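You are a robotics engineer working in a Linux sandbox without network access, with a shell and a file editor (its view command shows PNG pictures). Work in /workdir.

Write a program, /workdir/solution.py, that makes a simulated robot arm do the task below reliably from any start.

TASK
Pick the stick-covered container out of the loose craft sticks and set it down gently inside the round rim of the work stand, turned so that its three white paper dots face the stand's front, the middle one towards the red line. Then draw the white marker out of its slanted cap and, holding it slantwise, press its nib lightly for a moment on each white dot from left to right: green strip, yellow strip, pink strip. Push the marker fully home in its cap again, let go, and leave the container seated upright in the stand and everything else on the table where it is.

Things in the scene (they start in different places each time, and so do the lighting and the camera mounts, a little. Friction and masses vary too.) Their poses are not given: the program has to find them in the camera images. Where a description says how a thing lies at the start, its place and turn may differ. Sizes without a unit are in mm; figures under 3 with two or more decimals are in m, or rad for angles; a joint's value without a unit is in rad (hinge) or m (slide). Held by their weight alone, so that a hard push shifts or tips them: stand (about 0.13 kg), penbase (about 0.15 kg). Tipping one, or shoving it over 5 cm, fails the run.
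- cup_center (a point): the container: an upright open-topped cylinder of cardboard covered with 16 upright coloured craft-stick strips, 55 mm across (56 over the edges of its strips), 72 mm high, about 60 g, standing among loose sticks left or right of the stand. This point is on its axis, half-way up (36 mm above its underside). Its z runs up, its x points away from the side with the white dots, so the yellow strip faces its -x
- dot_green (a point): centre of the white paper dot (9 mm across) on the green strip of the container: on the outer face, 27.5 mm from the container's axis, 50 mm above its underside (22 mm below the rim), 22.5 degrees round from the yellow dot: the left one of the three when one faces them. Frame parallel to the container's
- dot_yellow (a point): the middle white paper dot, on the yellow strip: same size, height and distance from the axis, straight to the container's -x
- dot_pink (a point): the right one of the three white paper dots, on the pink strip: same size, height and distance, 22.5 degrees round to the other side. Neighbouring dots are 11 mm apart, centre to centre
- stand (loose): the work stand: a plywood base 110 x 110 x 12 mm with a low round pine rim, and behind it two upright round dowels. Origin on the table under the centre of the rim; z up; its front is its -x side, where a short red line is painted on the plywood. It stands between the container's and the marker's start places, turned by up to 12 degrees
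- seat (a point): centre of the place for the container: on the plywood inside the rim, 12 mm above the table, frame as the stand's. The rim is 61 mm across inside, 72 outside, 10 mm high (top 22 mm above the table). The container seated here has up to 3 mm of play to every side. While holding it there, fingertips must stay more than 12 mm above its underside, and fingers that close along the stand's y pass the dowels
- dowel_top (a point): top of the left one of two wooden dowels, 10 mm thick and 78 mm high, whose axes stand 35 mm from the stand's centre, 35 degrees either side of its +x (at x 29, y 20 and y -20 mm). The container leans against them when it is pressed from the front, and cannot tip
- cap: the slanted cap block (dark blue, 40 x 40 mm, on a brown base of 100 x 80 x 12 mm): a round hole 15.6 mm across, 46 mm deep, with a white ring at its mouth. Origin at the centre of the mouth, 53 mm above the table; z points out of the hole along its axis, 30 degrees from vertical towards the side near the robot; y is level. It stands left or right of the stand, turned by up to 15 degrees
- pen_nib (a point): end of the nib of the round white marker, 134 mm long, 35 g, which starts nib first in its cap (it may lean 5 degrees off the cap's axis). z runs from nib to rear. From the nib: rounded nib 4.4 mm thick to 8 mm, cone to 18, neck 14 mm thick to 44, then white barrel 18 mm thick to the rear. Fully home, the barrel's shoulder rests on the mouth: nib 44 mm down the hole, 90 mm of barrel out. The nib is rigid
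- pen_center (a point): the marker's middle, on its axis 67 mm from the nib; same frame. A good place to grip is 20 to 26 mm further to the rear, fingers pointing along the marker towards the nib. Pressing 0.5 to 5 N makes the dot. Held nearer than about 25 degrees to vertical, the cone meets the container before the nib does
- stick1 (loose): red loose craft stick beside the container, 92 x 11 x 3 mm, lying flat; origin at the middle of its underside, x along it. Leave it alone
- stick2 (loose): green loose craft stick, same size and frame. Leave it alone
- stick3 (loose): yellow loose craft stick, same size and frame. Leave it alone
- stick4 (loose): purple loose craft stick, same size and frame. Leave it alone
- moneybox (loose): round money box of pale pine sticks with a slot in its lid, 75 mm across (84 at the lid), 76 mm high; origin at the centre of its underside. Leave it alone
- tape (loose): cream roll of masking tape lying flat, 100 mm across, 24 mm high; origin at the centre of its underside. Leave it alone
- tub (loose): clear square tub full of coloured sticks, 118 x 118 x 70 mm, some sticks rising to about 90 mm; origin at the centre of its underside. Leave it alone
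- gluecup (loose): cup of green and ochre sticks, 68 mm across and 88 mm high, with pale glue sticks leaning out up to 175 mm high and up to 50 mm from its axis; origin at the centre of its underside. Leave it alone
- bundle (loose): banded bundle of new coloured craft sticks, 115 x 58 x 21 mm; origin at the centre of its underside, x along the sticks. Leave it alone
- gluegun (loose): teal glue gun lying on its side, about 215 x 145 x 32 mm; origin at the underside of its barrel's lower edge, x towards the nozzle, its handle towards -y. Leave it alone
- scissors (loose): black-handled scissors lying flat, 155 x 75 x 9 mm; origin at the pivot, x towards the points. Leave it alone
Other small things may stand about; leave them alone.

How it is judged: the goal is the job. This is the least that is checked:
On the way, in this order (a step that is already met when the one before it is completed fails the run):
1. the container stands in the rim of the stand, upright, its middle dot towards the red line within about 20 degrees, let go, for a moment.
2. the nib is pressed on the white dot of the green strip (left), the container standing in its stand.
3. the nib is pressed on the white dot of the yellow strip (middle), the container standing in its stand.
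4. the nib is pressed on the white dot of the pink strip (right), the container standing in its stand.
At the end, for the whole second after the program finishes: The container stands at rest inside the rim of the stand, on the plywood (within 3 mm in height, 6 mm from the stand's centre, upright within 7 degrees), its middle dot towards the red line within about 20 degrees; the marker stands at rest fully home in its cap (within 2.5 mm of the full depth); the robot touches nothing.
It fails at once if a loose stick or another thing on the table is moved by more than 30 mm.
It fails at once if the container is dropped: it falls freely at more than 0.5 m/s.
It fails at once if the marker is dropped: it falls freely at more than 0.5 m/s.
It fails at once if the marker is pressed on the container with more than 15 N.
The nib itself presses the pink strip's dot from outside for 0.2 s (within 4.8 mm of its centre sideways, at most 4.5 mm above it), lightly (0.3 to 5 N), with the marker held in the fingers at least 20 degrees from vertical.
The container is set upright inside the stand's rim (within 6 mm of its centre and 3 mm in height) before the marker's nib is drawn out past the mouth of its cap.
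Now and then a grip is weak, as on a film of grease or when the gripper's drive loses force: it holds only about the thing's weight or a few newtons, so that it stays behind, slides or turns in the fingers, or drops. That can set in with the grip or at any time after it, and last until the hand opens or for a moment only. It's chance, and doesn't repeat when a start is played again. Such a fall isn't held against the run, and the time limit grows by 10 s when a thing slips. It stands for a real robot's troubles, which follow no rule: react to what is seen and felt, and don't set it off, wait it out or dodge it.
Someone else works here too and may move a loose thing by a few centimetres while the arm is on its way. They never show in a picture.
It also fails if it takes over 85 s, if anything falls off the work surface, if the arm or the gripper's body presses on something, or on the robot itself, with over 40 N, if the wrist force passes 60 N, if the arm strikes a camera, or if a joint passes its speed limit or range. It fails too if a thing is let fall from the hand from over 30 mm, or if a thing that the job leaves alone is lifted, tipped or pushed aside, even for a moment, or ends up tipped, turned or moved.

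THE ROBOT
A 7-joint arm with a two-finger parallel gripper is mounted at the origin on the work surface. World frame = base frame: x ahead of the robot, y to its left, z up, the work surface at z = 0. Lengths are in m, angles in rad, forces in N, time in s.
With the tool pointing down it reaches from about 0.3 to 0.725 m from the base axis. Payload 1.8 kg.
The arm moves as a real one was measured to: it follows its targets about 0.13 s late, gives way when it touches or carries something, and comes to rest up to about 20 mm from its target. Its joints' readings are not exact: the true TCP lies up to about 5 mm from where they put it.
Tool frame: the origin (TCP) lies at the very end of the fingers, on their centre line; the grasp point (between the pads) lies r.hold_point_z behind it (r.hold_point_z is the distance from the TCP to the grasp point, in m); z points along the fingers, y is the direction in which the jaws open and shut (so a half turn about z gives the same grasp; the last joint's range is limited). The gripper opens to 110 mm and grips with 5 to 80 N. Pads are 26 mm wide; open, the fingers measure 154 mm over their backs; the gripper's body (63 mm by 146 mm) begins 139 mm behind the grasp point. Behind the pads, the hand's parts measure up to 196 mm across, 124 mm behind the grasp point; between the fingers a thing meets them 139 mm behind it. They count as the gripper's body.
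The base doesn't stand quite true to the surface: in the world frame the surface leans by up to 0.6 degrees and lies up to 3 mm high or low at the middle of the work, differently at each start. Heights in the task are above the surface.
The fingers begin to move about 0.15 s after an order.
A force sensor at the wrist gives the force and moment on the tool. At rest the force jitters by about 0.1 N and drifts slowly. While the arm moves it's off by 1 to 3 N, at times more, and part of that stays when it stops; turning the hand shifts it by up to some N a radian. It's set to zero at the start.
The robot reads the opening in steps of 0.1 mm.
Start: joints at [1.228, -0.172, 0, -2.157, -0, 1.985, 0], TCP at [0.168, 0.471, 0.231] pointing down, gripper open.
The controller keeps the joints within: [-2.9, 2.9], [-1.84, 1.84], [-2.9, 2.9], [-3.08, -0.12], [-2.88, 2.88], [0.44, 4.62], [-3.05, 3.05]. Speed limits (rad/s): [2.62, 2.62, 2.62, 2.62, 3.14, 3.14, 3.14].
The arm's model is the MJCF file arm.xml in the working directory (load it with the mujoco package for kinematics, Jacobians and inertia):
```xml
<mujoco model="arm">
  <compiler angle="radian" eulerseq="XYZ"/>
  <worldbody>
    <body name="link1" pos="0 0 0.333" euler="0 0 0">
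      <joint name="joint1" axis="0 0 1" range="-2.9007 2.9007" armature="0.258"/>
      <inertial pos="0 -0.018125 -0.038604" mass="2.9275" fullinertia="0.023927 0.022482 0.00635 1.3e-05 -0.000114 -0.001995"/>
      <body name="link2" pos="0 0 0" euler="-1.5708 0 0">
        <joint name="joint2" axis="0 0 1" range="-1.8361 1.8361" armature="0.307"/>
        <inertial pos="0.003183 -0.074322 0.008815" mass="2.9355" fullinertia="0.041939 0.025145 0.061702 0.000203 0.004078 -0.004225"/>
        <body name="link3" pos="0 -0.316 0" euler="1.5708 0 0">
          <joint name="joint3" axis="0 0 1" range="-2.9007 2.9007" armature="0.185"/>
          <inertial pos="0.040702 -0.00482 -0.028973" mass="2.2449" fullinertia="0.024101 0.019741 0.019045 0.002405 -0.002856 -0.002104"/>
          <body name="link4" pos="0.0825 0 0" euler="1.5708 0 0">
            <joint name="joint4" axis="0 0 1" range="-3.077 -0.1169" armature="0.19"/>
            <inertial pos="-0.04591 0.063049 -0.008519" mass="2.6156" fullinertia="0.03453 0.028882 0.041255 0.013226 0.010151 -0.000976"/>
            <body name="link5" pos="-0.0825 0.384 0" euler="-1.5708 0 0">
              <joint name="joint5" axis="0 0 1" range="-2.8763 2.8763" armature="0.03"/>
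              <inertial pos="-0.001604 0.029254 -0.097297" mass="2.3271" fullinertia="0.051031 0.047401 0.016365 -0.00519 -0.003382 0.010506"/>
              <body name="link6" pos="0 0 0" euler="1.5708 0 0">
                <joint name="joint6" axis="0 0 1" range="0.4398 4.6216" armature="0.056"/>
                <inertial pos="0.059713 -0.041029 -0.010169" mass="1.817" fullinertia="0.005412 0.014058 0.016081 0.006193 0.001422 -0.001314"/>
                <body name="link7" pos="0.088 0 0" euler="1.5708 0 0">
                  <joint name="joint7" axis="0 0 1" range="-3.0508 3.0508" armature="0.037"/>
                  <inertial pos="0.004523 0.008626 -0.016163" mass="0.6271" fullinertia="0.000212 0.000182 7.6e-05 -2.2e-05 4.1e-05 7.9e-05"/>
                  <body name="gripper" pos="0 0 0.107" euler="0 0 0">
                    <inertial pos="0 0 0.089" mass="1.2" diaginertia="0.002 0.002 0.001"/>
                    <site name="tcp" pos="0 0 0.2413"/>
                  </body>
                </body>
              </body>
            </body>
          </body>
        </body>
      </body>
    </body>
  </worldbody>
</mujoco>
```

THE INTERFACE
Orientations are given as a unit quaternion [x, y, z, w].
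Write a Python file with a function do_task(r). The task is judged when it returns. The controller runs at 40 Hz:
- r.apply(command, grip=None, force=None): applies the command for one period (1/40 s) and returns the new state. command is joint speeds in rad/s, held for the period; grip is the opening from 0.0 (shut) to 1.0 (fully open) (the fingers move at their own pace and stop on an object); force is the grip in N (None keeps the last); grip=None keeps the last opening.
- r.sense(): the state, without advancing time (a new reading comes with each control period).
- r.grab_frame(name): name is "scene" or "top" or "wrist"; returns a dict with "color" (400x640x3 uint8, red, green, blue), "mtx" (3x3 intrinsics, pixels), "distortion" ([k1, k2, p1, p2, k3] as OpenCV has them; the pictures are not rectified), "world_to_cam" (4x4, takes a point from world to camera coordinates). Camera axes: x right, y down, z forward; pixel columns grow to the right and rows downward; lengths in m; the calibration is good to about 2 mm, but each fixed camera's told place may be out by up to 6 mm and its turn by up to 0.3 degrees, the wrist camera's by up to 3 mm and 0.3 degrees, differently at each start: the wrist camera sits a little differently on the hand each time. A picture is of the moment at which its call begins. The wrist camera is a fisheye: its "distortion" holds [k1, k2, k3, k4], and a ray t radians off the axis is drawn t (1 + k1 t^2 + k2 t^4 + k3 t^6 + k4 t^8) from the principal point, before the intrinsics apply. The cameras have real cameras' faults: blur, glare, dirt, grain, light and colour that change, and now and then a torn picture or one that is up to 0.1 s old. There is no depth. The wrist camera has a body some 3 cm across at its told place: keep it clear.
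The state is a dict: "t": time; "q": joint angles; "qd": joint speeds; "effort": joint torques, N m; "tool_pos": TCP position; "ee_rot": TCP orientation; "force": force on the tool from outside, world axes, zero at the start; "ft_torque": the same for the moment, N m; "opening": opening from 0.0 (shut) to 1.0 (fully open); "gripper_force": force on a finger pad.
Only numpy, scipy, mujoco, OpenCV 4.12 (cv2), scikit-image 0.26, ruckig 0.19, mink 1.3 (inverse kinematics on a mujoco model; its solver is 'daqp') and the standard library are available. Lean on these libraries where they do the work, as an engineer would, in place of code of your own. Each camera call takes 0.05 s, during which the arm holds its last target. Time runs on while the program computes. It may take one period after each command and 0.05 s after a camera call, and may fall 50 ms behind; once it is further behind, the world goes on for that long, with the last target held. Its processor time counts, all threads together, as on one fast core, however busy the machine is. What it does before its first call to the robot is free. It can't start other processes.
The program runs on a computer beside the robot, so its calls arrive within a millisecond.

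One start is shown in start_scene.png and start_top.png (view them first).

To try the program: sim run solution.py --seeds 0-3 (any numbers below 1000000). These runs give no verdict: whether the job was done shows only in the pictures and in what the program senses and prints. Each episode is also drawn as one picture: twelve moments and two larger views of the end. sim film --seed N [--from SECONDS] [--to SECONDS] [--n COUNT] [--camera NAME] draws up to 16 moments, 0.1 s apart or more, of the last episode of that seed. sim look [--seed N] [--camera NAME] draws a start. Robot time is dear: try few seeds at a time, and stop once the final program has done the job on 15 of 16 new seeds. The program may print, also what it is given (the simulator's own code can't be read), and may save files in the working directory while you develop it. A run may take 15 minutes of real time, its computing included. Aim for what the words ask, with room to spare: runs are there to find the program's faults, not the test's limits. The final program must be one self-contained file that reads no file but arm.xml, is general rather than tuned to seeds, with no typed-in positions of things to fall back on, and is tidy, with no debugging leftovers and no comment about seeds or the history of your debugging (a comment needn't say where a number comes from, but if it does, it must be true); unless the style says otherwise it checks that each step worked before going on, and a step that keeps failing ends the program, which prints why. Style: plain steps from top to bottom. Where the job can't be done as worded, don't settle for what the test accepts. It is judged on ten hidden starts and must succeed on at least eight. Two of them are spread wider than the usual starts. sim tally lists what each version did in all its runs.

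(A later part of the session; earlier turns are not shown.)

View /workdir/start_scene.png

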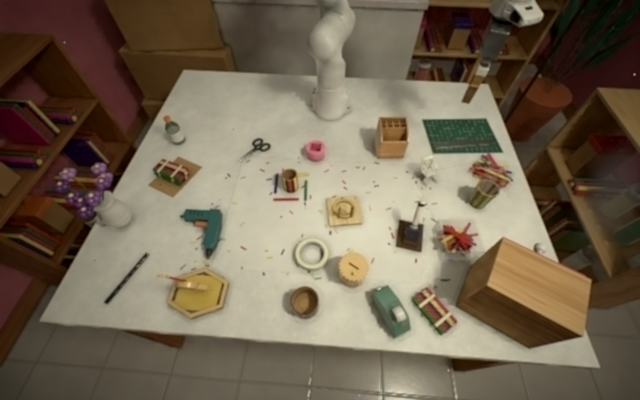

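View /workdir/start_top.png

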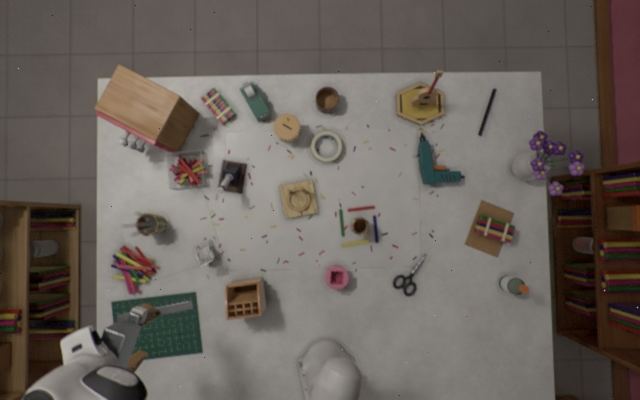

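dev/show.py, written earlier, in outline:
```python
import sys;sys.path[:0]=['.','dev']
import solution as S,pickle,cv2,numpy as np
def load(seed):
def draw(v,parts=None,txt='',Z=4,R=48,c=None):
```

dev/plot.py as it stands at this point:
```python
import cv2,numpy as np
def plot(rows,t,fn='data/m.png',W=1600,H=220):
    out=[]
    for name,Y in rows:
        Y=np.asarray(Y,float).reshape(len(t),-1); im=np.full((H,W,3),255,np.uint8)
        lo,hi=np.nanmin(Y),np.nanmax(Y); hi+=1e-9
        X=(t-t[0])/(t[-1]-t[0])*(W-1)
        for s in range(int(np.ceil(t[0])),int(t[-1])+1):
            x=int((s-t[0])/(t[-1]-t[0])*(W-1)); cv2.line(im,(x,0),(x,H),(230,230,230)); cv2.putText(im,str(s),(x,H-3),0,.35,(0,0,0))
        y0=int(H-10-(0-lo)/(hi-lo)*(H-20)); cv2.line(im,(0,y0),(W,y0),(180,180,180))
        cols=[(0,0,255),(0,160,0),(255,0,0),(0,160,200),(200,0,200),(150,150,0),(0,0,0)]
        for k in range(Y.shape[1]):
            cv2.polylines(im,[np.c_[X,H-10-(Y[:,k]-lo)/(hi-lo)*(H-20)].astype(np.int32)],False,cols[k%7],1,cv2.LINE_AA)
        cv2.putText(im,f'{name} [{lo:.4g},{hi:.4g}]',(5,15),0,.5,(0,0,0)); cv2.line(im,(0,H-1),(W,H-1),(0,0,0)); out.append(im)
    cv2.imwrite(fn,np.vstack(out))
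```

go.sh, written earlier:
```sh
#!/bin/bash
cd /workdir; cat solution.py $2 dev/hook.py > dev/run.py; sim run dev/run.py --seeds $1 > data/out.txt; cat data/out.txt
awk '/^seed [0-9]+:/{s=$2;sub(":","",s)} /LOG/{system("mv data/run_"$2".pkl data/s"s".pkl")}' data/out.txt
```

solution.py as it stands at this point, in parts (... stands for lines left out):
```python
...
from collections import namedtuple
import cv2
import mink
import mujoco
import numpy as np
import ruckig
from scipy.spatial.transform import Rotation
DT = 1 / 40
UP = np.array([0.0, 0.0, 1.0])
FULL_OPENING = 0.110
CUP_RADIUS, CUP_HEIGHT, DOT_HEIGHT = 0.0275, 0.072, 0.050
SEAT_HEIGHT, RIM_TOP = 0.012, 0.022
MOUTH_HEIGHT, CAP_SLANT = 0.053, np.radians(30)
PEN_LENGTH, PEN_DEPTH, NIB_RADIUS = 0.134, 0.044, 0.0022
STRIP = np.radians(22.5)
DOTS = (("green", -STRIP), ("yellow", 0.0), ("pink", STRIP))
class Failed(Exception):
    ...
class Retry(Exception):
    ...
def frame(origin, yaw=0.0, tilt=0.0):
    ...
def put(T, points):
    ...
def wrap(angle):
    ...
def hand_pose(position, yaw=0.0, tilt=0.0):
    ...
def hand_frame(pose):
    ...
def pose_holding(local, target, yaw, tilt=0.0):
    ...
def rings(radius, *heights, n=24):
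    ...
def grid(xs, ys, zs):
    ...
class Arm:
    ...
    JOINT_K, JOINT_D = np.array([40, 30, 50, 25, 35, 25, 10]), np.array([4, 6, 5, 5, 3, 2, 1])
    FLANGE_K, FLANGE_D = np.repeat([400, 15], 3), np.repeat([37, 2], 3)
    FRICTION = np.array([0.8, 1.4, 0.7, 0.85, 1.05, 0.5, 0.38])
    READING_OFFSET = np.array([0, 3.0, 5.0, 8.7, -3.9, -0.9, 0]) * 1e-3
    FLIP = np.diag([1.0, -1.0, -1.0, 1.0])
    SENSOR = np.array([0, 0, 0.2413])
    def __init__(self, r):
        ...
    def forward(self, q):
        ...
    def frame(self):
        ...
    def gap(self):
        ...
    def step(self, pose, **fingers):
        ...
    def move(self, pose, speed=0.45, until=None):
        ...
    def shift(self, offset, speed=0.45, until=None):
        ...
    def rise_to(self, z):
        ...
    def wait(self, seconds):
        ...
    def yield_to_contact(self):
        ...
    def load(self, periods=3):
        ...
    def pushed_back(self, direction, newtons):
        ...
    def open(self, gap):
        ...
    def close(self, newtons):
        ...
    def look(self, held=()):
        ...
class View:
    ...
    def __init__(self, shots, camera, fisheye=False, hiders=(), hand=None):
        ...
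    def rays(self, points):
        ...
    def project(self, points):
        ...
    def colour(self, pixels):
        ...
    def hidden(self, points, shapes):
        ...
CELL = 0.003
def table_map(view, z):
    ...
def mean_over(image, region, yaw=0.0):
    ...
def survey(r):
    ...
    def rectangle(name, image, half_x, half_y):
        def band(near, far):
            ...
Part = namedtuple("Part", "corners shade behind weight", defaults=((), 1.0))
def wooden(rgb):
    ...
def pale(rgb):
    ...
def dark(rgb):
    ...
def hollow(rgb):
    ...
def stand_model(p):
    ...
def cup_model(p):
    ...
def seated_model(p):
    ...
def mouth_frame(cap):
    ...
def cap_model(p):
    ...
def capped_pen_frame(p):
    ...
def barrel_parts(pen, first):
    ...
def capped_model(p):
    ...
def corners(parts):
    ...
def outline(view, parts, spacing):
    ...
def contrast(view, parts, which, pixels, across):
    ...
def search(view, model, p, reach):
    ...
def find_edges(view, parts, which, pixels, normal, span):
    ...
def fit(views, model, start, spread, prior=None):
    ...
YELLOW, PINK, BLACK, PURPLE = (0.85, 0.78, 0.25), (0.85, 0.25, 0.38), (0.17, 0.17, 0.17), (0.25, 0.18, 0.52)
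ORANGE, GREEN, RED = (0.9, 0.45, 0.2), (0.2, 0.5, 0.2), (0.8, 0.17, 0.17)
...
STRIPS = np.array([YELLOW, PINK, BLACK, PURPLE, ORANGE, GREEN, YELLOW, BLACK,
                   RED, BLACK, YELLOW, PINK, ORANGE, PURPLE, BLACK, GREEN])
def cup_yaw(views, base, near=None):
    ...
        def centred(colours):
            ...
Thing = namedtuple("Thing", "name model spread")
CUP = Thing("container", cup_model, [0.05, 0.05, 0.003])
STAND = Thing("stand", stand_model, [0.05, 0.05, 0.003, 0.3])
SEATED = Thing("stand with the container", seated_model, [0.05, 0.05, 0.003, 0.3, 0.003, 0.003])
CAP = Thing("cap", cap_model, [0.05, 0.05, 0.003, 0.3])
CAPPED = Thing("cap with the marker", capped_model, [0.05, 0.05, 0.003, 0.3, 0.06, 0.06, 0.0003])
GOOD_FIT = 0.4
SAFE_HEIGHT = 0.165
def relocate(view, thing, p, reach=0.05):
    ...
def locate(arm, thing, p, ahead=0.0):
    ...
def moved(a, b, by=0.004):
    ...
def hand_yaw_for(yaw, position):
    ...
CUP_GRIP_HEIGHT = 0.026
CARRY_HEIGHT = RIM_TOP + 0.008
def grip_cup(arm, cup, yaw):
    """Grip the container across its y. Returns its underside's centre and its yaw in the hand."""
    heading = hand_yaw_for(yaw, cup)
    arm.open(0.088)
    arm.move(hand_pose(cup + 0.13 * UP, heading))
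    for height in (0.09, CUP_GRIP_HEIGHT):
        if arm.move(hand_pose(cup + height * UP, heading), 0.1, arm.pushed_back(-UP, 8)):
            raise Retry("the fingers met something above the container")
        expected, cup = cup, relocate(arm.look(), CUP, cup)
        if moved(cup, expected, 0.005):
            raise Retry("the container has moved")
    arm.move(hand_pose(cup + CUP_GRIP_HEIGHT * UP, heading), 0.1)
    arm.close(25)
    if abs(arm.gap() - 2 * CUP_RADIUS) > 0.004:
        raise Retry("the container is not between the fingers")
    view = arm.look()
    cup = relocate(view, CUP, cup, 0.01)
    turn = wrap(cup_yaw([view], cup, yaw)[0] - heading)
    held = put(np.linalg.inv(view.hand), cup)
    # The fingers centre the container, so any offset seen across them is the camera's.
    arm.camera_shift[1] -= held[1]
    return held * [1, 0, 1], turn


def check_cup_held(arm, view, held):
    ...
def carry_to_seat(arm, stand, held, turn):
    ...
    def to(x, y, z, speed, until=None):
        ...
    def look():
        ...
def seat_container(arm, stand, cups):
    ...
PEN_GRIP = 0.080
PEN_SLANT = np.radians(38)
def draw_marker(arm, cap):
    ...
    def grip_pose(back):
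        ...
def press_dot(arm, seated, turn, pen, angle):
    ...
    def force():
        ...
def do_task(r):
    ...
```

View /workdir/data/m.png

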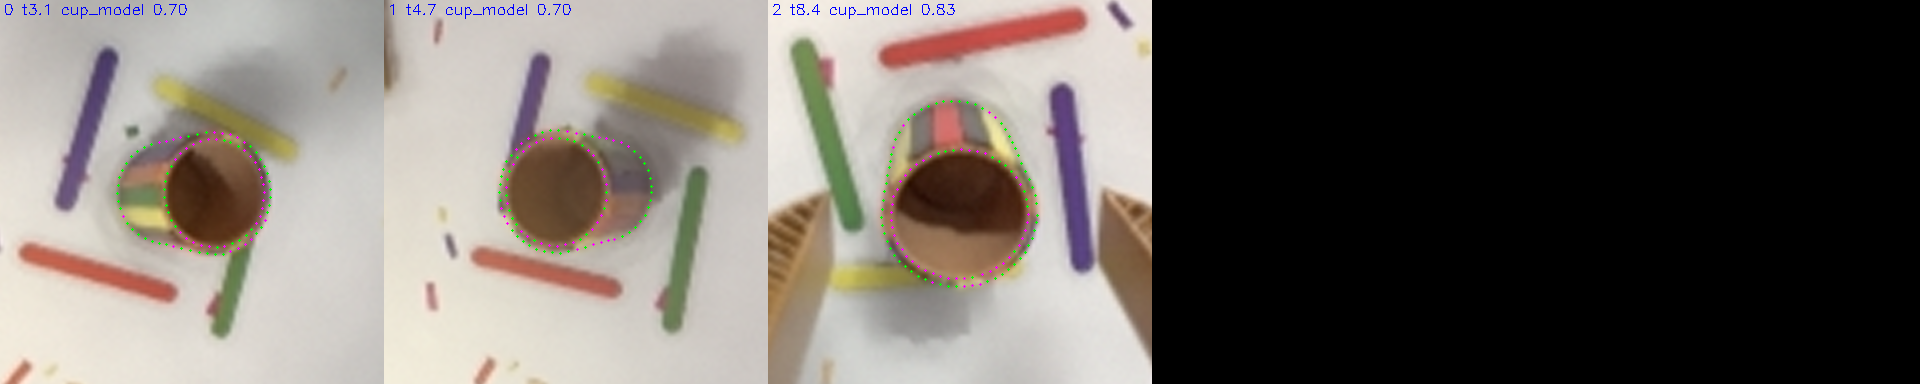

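```bash
cd /workdir; python - <<'E'
s=open('solution.py').read()
s=s.replace('''    for height in (0.09, CUP_GRIP_HEIGHT):''','''    for height, leeway in ((0.09, 0.013), (CUP_GRIP_HEIGHT, 0.005)):''').replace('''        if moved(cup, expected, 0.005):''','''        print(cup, expected)
        if moved(cup, expected, leeway):''')
open('solution.py','w').write(s)
E
dev/go.sh 1; python dev/show.py 1
```

View /workdir/data/m.png

```text
seed 1: ran (57.44 s, 0.44 s of it while the program computed)
  peaks (forces smoothed over 0.04 s; joint_speed as a share of its limit): {'wrist_N': 3.81, 'joint_speed': 0.57}
  printed:
    cup [ 0.5337 -0.145  -0.0005] 2.8623399732707 0.8378782187044131
    [ 0.5361 -0.1504 -0.0005] [ 0.5337 -0.145  -0.0005]
    [ 0.5359 -0.1502 -0.0006] [ 0.5361 -0.1504 -0.0005]
    grip [-0.0004  0.     -0.026 ] 0.16009381628404018 [ 0.     -0.0024  0.    ] 0.053134479638009054
    held [ -1.244   -0.3893 -28.1153] 0.6521739130434783
    held [ -2.0357  -0.3042 -29.2243] 0.7304347826086957
    held [ -1.7395   2.2755 -26.2788] 0.44545454545454544
    stand [ 0.6442  0.0464 -0.0026  0.1841] [ 0.6438  0.0463 -0.0027  0.1872]
    set down True 0.001333424708305721
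    seated [ 0.6437  0.0464 -0.0016  0.1803  0.0018 -0.0001] 0.1919862177193763 0.8782495836868958
    cap [ 0.6207  0.2008 -0.0028  0.0264  0.0036 -0.0341 -0.    ]
    cap [ 0.6202  0.2007 -0.0028  0.0294  0.002  -0.0316 -0.    ]
    cap [ 0.62    0.2005 -0.0028  0.0282  0.0031 -0.0266 -0.    ]
    cap [ 0.6196  0.2006 -0.0029  0.026   0.0123 -0.0226 -0.    ] 0.015035656108597285
    [[ 0.7935 -0.004  -0.6085  0.0483]
     [-0.0031  0.9999 -0.0107  0.0005]
     [ 0.6085  0.0103  0.7935 -0.0448]
     [ 0.      0.      0.      1.    ]]
    seated [ 0.6437  0.0462 -0.0016  0.1855  0.0019 -0.0002]
    green [ 0.6441  0.0461 -0.0017  0.1879  0.0013 -0.0002]
    [[ 0.02  0.11  0.   -0.06  0.    0.01  0.03 -0.05  0.02  0.05 -0.02  0.19  0.32  0.25  0.31  0.51  0.68  0.74  0.71  0.69  0.66  0.63  0.62  0.65  0.65]
     [-5.96 -5.86 -5.37 -4.66 -4.27 -4.16 -3.67 -3.03 -2.73 -2.17 -1.64 -1.48 -1.07 -0.66 -0.23 -0.11  0.15  0.24  0.42  0.84  1.23  1.44  1.36  1.74  2.1 ]]
    yellow [ 0.6463  0.0459 -0.0017  0.183   0.0007 -0.0014]
    [[ 0.02  0.11  0.07 -0.07 -0.03  0.09 -0.02 -0.04  0.02 -0.01 -0.02  0.04 -0.01 -0.04  0.3   0.46  0.61  0.62  0.64  0.63  0.75  0.75  0.73  0.69  0.79]
     [-5.89 -5.8  -5.26 -4.45 -4.16 -4.03 -3.43 -3.03 -2.59 -2.05 -1.74 -1.37 -0.69 -0.29 -0.08  0.32  0.48  0.74  0.78  1.16  1.43  1.59  1.7   1.91  2.02]]
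    pink [ 0.6474  0.046  -0.0017  0.1872  0.002  -0.0005]
    [[ 0.    0.01  0.06 -0.07 -0.03  0.05  0.01 -0.09 -0.02  0.05  0.02 -0.03  0.23  0.26  0.28  0.71  0.67  0.68  0.72  0.7   0.71  0.63  0.76  0.66]
     [-5.8  -5.78 -5.36 -4.79 -4.53 -4.49 -3.88 -3.05 -2.71 -2.25 -1.85 -1.38 -0.8  -0.54 -0.42 -0.06  0.33  0.47  0.61  0.78  1.15  1.45  1.46  1.52]]
    cap [ 0.6204  0.2005 -0.0029  0.0271]
    cap [ 0.6202  0.2005 -0.0029  0.0296]
    True [ 0.0007  0.0002 -0.045 ]
    [ 0.622   0.201  -0.0029  0.0266  0.0062 -0.0236 -0.    ]
    LOG 18436639
seed 1 drawn, picture: /workdir/pics/film_7_1.png
1 run
```

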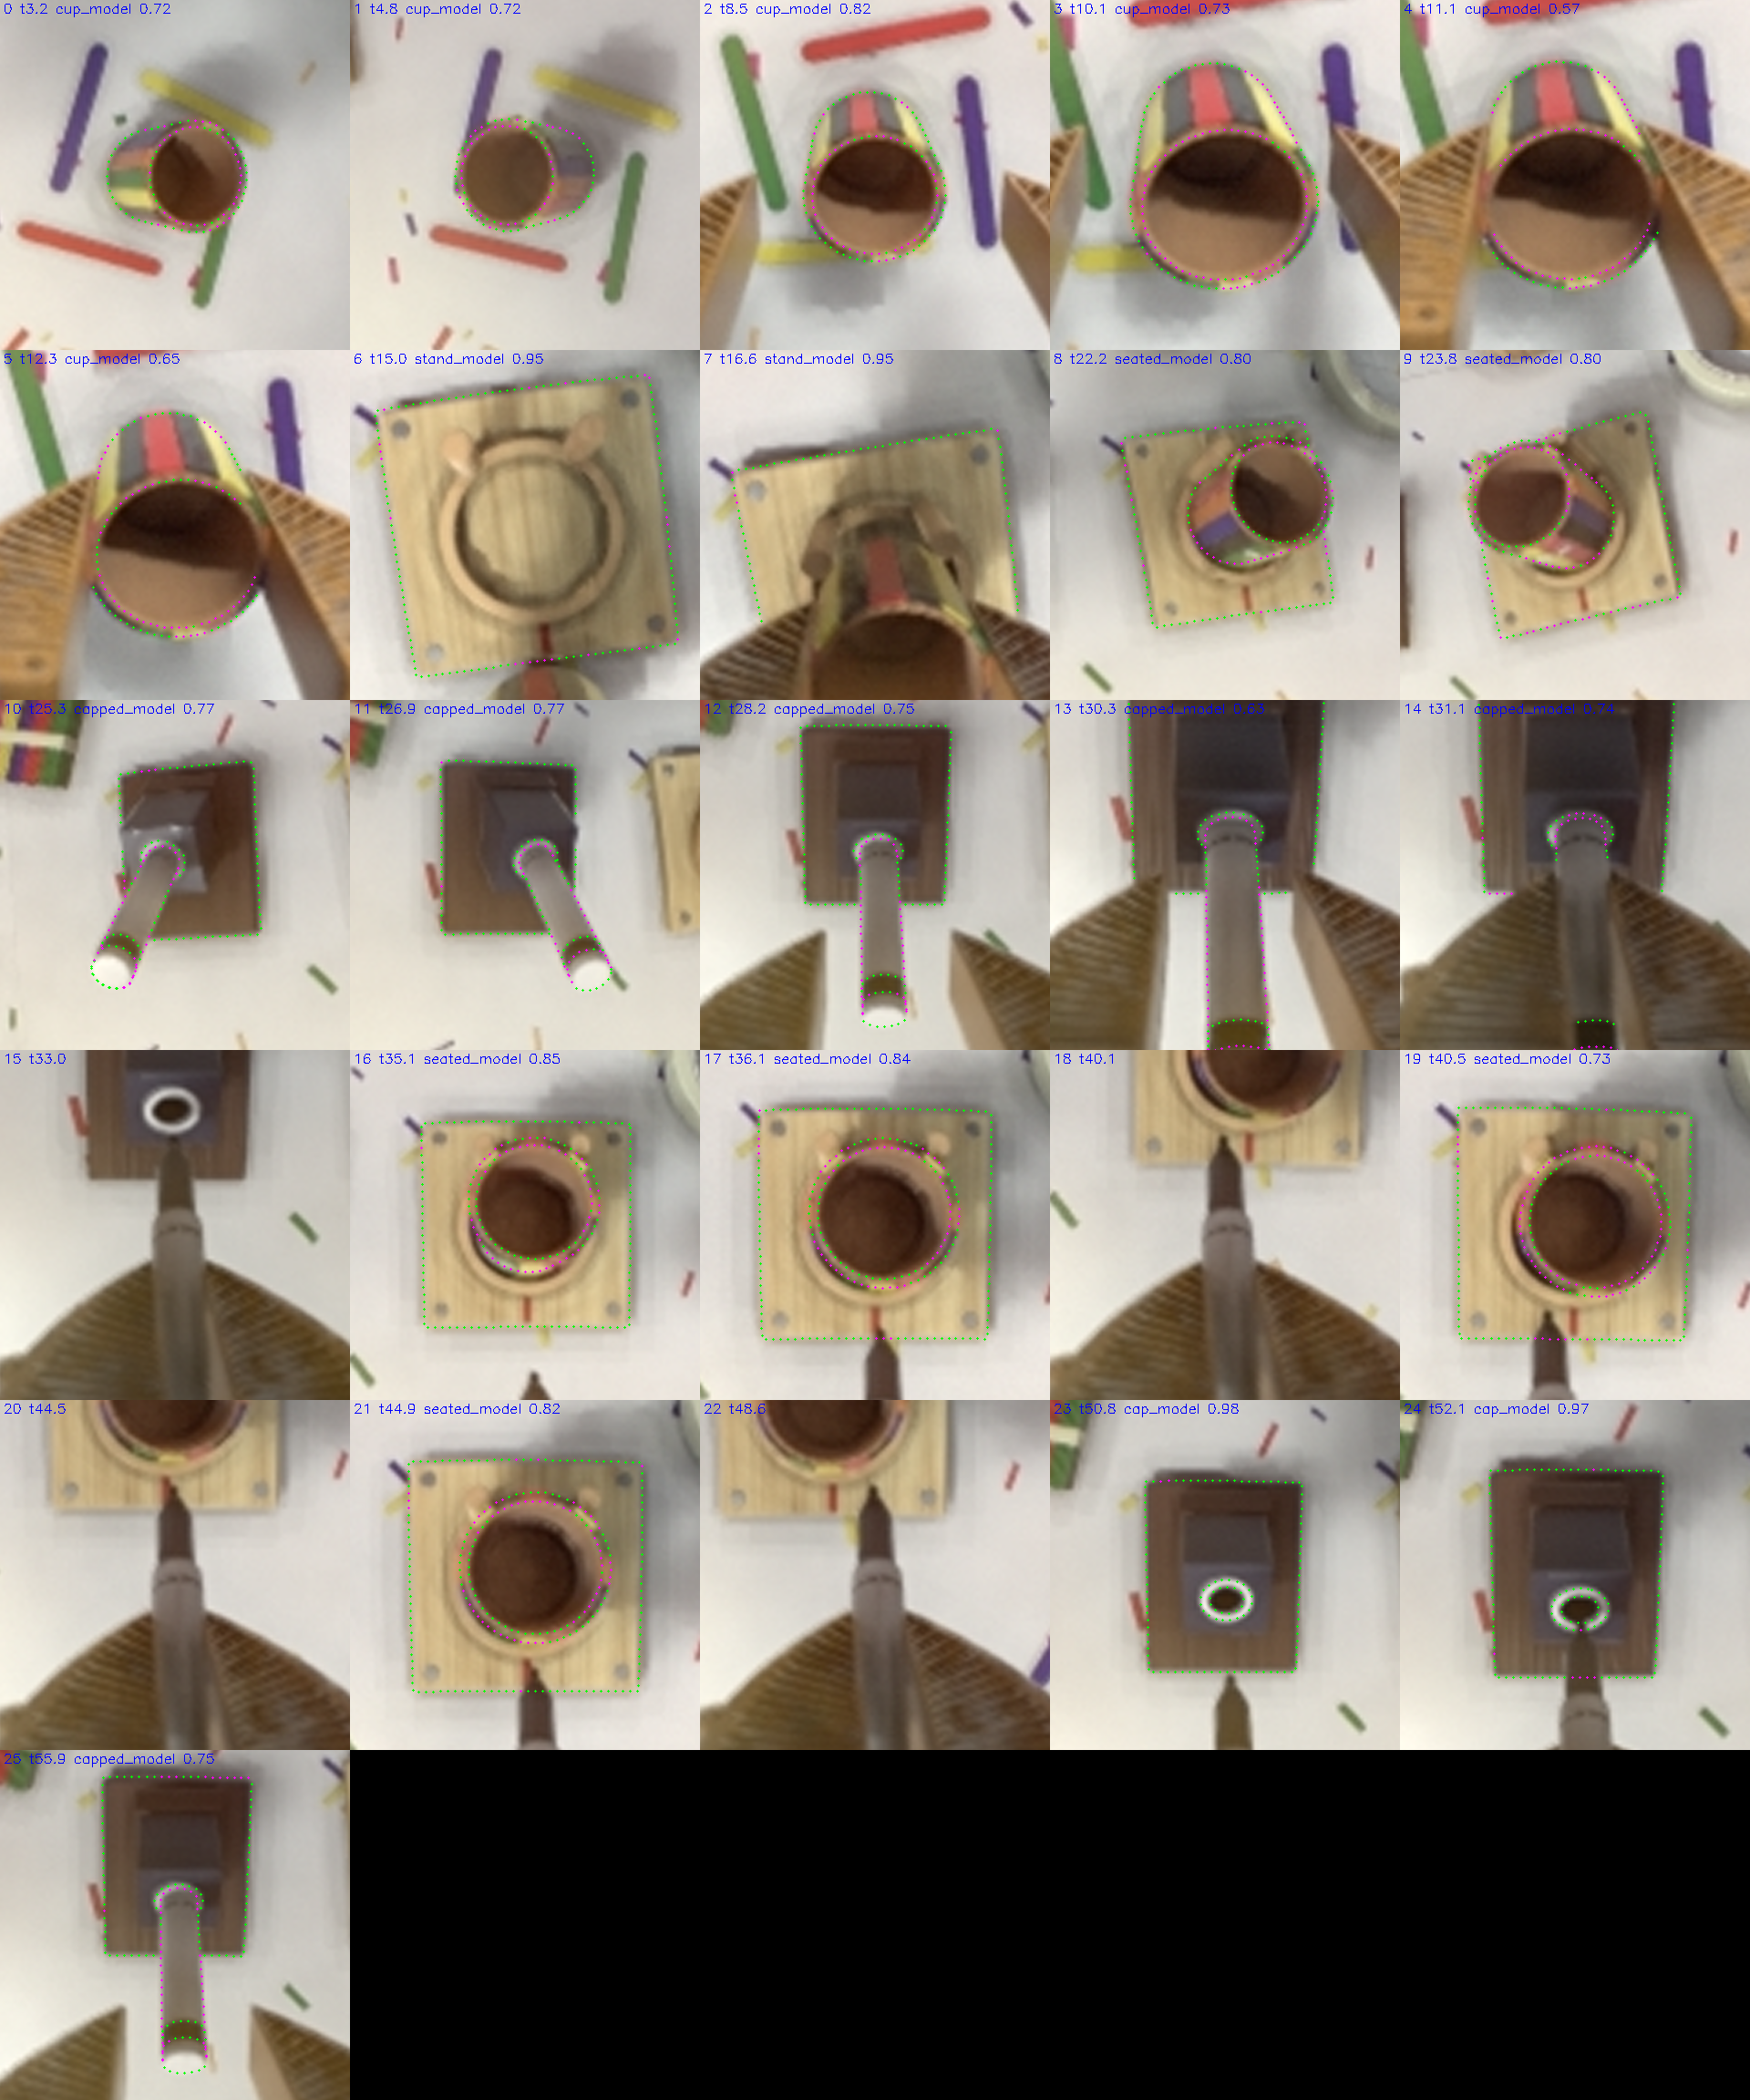

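```bash
cd /workdir; cat > dev/tr.py <<'E'
import sys;sys.path[:0]=['.','dev']
from show import *;from plot import plot
L=load(sys.argv[1]);a,b=map(float,sys.argv[2:4]);st=[s for s in L['steps'] if a<=s[1]['t']<=b]
g=lambda k:np.array([s[k] for _,s in st]);t=g('t');H=np.array([h for h,_ in st]);e=g('tool_pos')-H[:,:3]
plot([('pose',(H[:,:3]-H[0,:3])*1e3),('err',(e-np.median(e,0))*1e3),('F',g('force')-np.median(g('force'),0)),('M',g('ft_torque')-np.median(g('ft_torque'),0)),('gap',g('opening')*110),('gf',g('gripper_force'))],t,sys.argv[4] if len(sys.argv)>4 else 'data/m.png',H=180)
E
python dev/tr.py 1 30 57; python dev/tr.py 1 9 21 data/m2.png
```

View /workdir/data/m.png

View /workdir/data/m2.png

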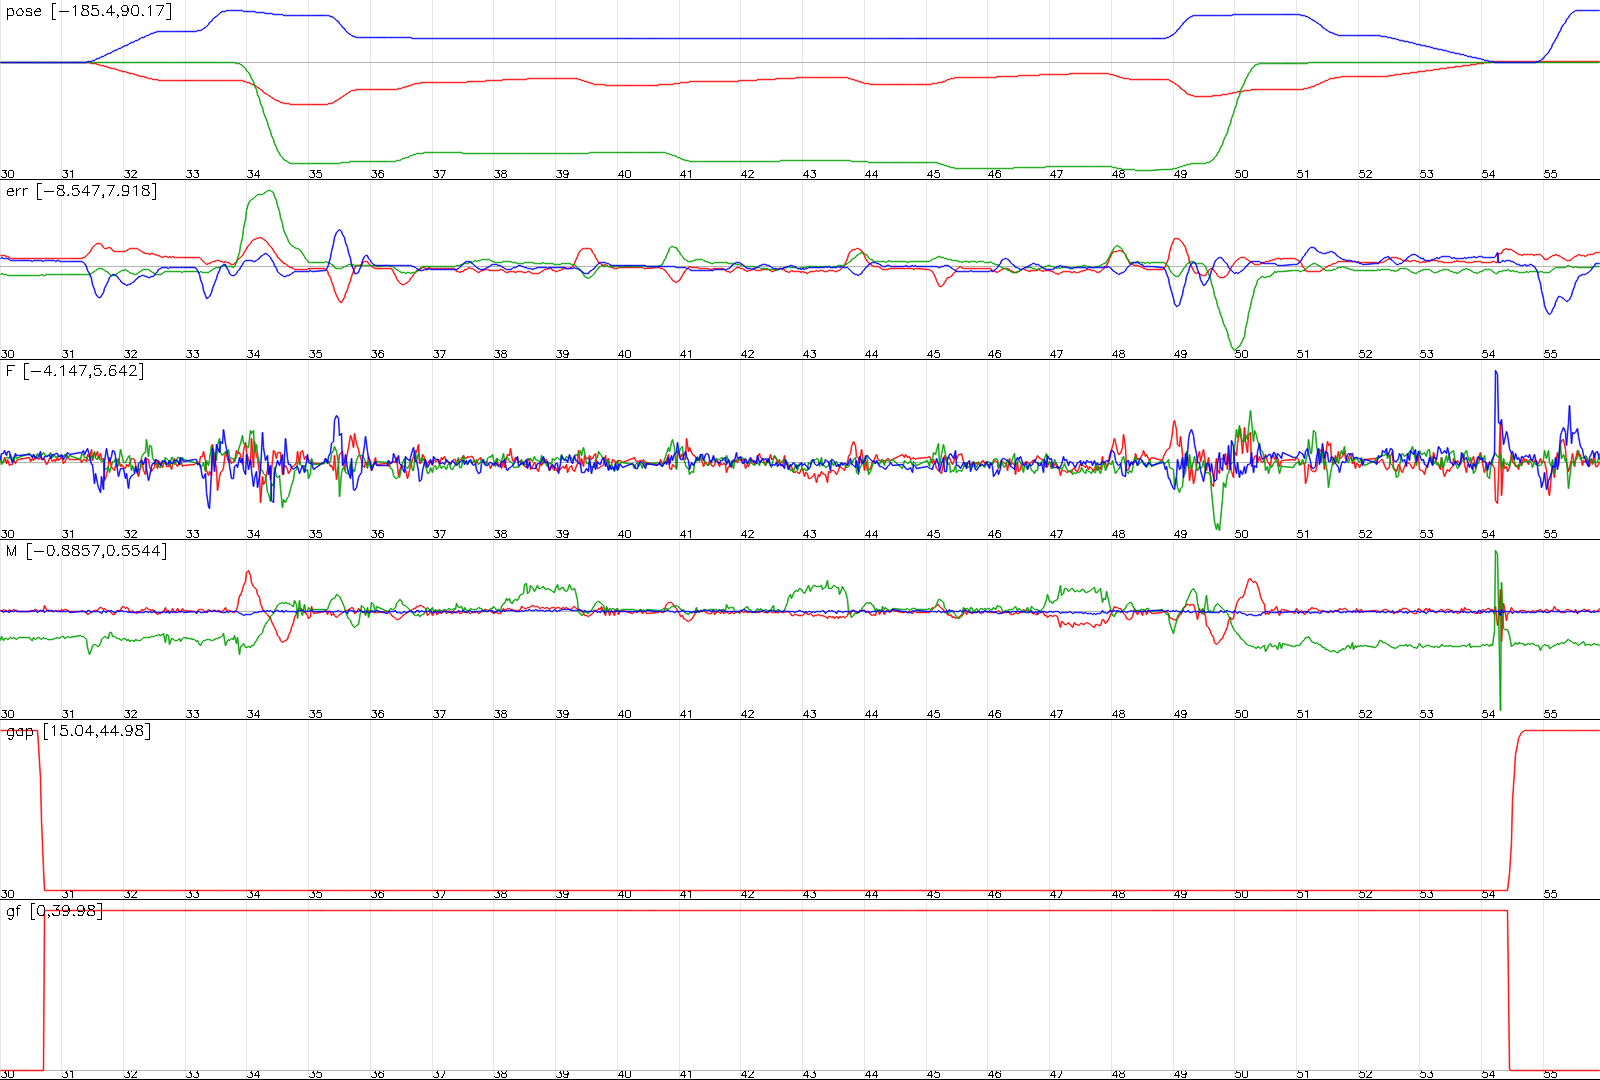

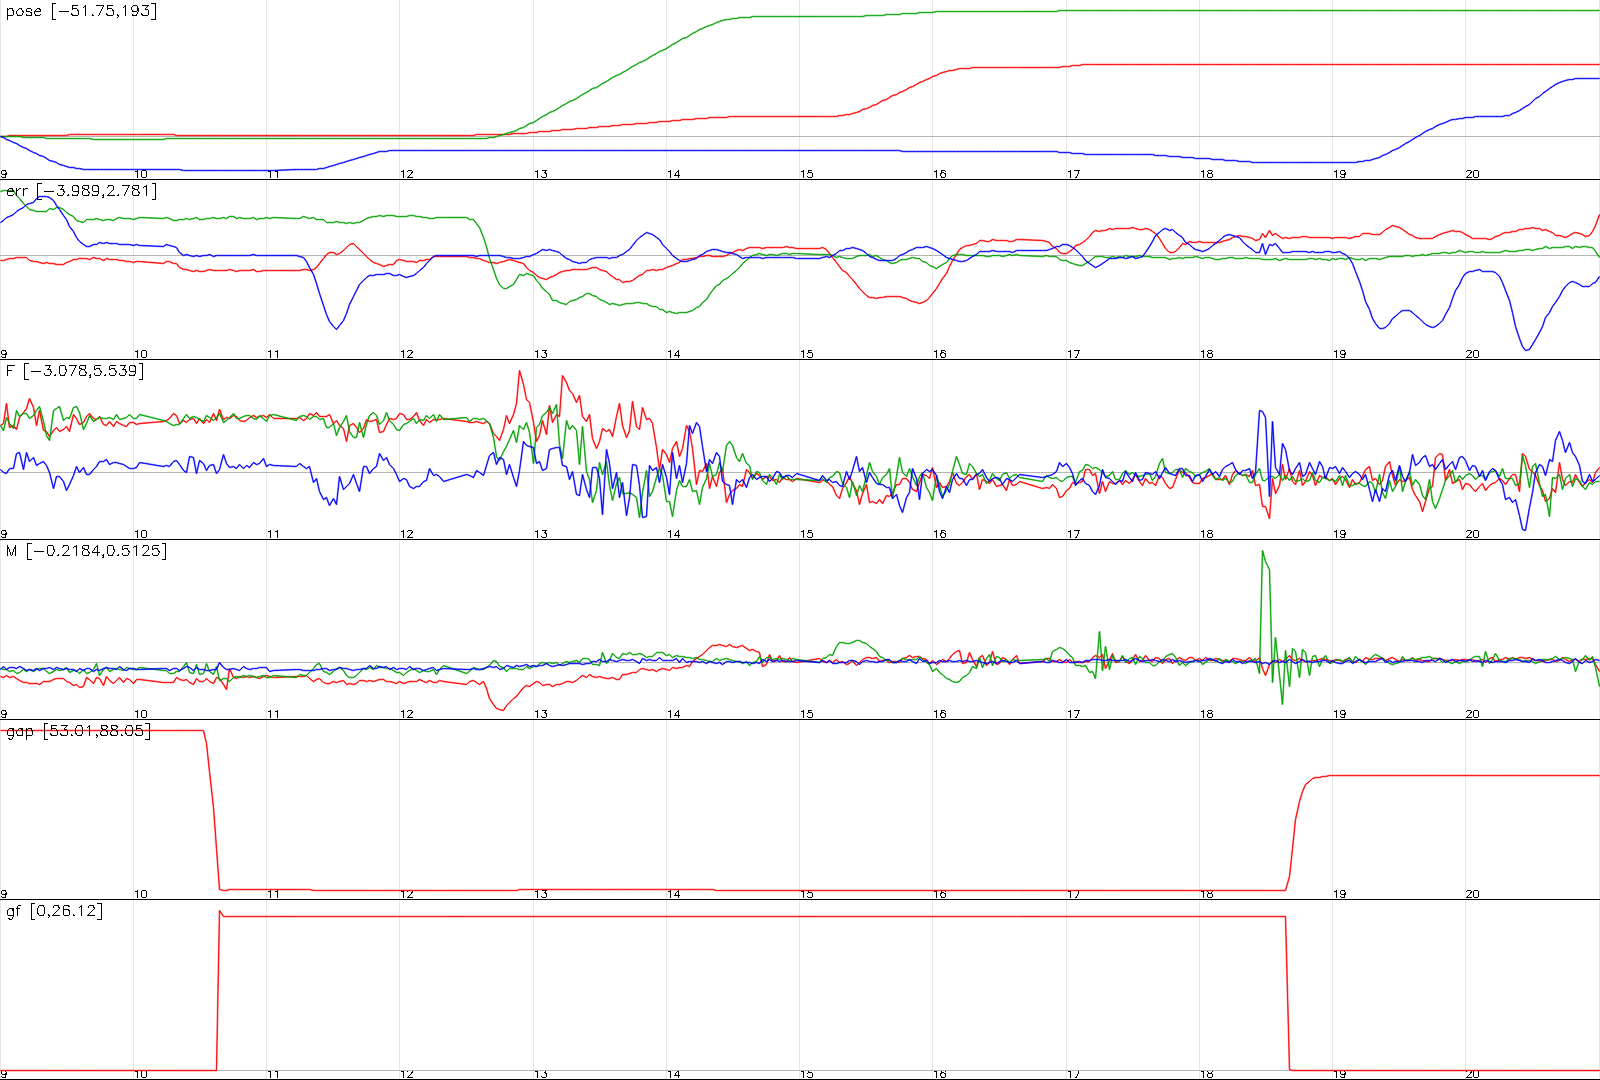

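```bash
cd /workdir; cat > dev/t_hand.py <<'E'
import sys;sys.path[:0]=['.','dev']
from show import *;from solution import *
import copy
def red(rgb): return rgb[...,0]-rgb[...,1]
def rimc(rgb): return rgb[...,0]
def in_hand(v):
    u=copy.copy(v);inv=np.linalg.inv(v.hand);u.to_camera=v.to_camera@v.hand;u.eye=put(inv,v.eye);u.hiders=[put(inv,h) for h in v.hiders[:2]];return u
def held_cup(p):
    g=p[5:] if len(p)>5 else [.0276,.0243,.0275,.0054]
    T=frame(p,0,p[3])@frame(np.zeros(3),p[4])
    return [Part(put(T,rings(g[0],0,CUP_HEIGHT,n=32)),dark),Part(put(T,rings(g[1],CUP_HEIGHT,n=32)),hollow),
      Part(put(T,rings(g[2],CUP_HEIGHT,n=32)),rimc,(),.5),Part(put(T,grid([CUP_RADIUS],[-g[3],g[3]],[0,CUP_HEIGHT])),red)]
def held_pen(p):
    g=p[4:] if len(p)>4 else [.018,.044,.119,.127]
    T=frame(p,0,p[3])
    return [Part(put(T,np.vstack([rings(.0012,.0003,n=8),rings(.0022,.0022,.008,n=8)])),dark,(1,)),
      Part(put(T,np.vstack([rings(.0022,.008,n=16),rings(.007,g[0],.044,n=16)])),dark,(2,)),
      Part(put(T,rings(.009,g[1],PEN_LENGTH,n=16)),pale,(),.5),
      Part(put(T,rings(.009,g[2],g[3],n=16)),dark,(4,)),Part(put(T,rings(.009,g[3],PEN_LENGTH,n=16)),pale,(),.5)]
if __name__=='__main__':
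  L=load(1);T=[]
  for i in (3,4,5,6,7):
    v=in_hand(L['V'][i]);p,q=fit([v],held_cup,[0,-.0024*(i<5),-.026,0,.16],[.005,.005,.003,.02,.2]);print(i,p,q);T.append(draw(v,held_cup(p),'',6,36))
    print('   ',fit([v],held_cup,np.r_[p[:2],-.026,0,p[4],.0276,.0243,.0275,.0054],[.005,.005,.0001,.001,.2]+[.002]*4))
  for i in (15,16,17,18,19,20,22,23,24):
    v=in_hand(L['V'][i]);p,q=fit([v],held_pen,[.0483,0,-.0448,.654],[.003,.002,.003,.05]);print(i,p,q)
    if i in (15,16,18,23,24):T.append(draw(v,held_pen(p),'',4,54))
    print('   ',fit([v],held_pen,[.0483,0,-.0448,.654,.018,.044,.119,.127],[.003,.002,.0001,.001]+[.003]*4))
  sheet(T,5)
E
python dev/t_hand.py
```

View /workdir/data/m.png

```text
3 [-0.0008 -0.0003 -0.0305  0.0117  0.1583] 0.7090069284064665
    (array([ 0.0008,  0.0001, -0.026 , -0.    ,  0.1612,  0.0277,  0.023 ,  0.0256,  0.0052]), np.float64(0.7967289719626168))
4 [-0.0009  0.0018 -0.0294  0.0189  0.1593] 0.6068111455108359
    (array([ 0.0001,  0.0022, -0.026 , -0.0001,  0.1554,  0.0279,  0.0229,  0.0256,  0.0054]), np.float64(0.8204334365325078))
5 [-0.0007 -0.0005 -0.0289  0.0202  0.1603] 0.6331360946745562
    (array([ 0.0002, -0.0001, -0.026 , -0.0001,  0.1564,  0.0278,  0.0229,  0.0255,  0.0053]), np.float64(0.8006134969325154))
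6 [-0.0013 -0.0005 -0.0299  0.0189  0.154 ] 0.6606606606606606
    (array([-0.0029, -0.0001, -0.026 ,  0.    ,  0.1381,  0.0256,  0.0252,  0.0281,  0.0055]), np.float64(0.5813253012048193))
7 [-0.0016 -0.0004 -0.0299  0.0167  0.1571] 0.6006006006006006
    (array([-0.003 ,  0.    , -0.026 ,  0.0001,  0.1399,  0.0256,  0.0253,  0.0285,  0.0055]), np.float64(0.6190476190476191))
15 [ 0.0486 -0.0002 -0.0445  0.6562] 0.5225225225225225
    (array([ 0.0486, -0.0002, -0.0448,  0.654 ,  0.0186,  0.0443,  0.1188,  0.1281]), np.float64(0.5663716814159292))
16 [ 0.049  -0.     -0.0445  0.6647] 0.6902654867256637
    (array([ 0.0487, -0.    , -0.0448,  0.654 ,  0.0174,  0.0445,  0.1191,  0.1282]), np.float64(0.6460176991150443))
17 [ 0.0491  0.     -0.0454  0.6757] 0.6548672566371682
    (array([ 0.0488,  0.    , -0.0448,  0.654 ,  0.0177,  0.0446,  0.1193,  0.1283]), np.float64(0.6608695652173913))
18 [ 0.0489 -0.0001 -0.0452  0.667 ] 0.6194690265486725
    (array([ 0.0487, -0.    , -0.0448,  0.654 ,  0.0178,  0.0445,  0.119 ,  0.1283]), np.float64(0.6548672566371682))
19 [ 0.0489 -0.     -0.0455  0.6711] 0.6194690265486725
    (array([ 0.0488, -0.0001, -0.0448,  0.654 ,  0.0177,  0.0445,  0.1192,  0.1282]), np.float64(0.6371681415929203))
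20 [ 0.0489 -0.0001 -0.0453  0.6703] 0.6194690265486725
    (array([ 0.0488, -0.    , -0.0448,  0.654 ,  0.0178,  0.0445,  0.1192,  0.1283]), np.float64(0.6126126126126126))
22 [ 0.0489 -0.     -0.0454  0.6706] 0.6283185840707964
    (array([ 0.0488, -0.    , -0.0448,  0.654 ,  0.0178,  0.0446,  0.1191,  0.1284]), np.float64(0.672566371681416))
23 [ 0.0487 -0.     -0.0435  0.656 ] 0.6495726495726496
    (array([ 0.048 , -0.0001, -0.0448,  0.654 ,  0.0171,  0.044 ,  0.1184,  0.1276]), np.float64(0.6637168141592921))
24 [ 0.0481 -0.0003 -0.0445  0.6436] 0.44036697247706424
    (array([ 0.0482, -0.0002, -0.0448,  0.654 ,  0.0181,  0.044 ,  0.1184,  0.1279]), np.float64(0.5221238938053098))
```

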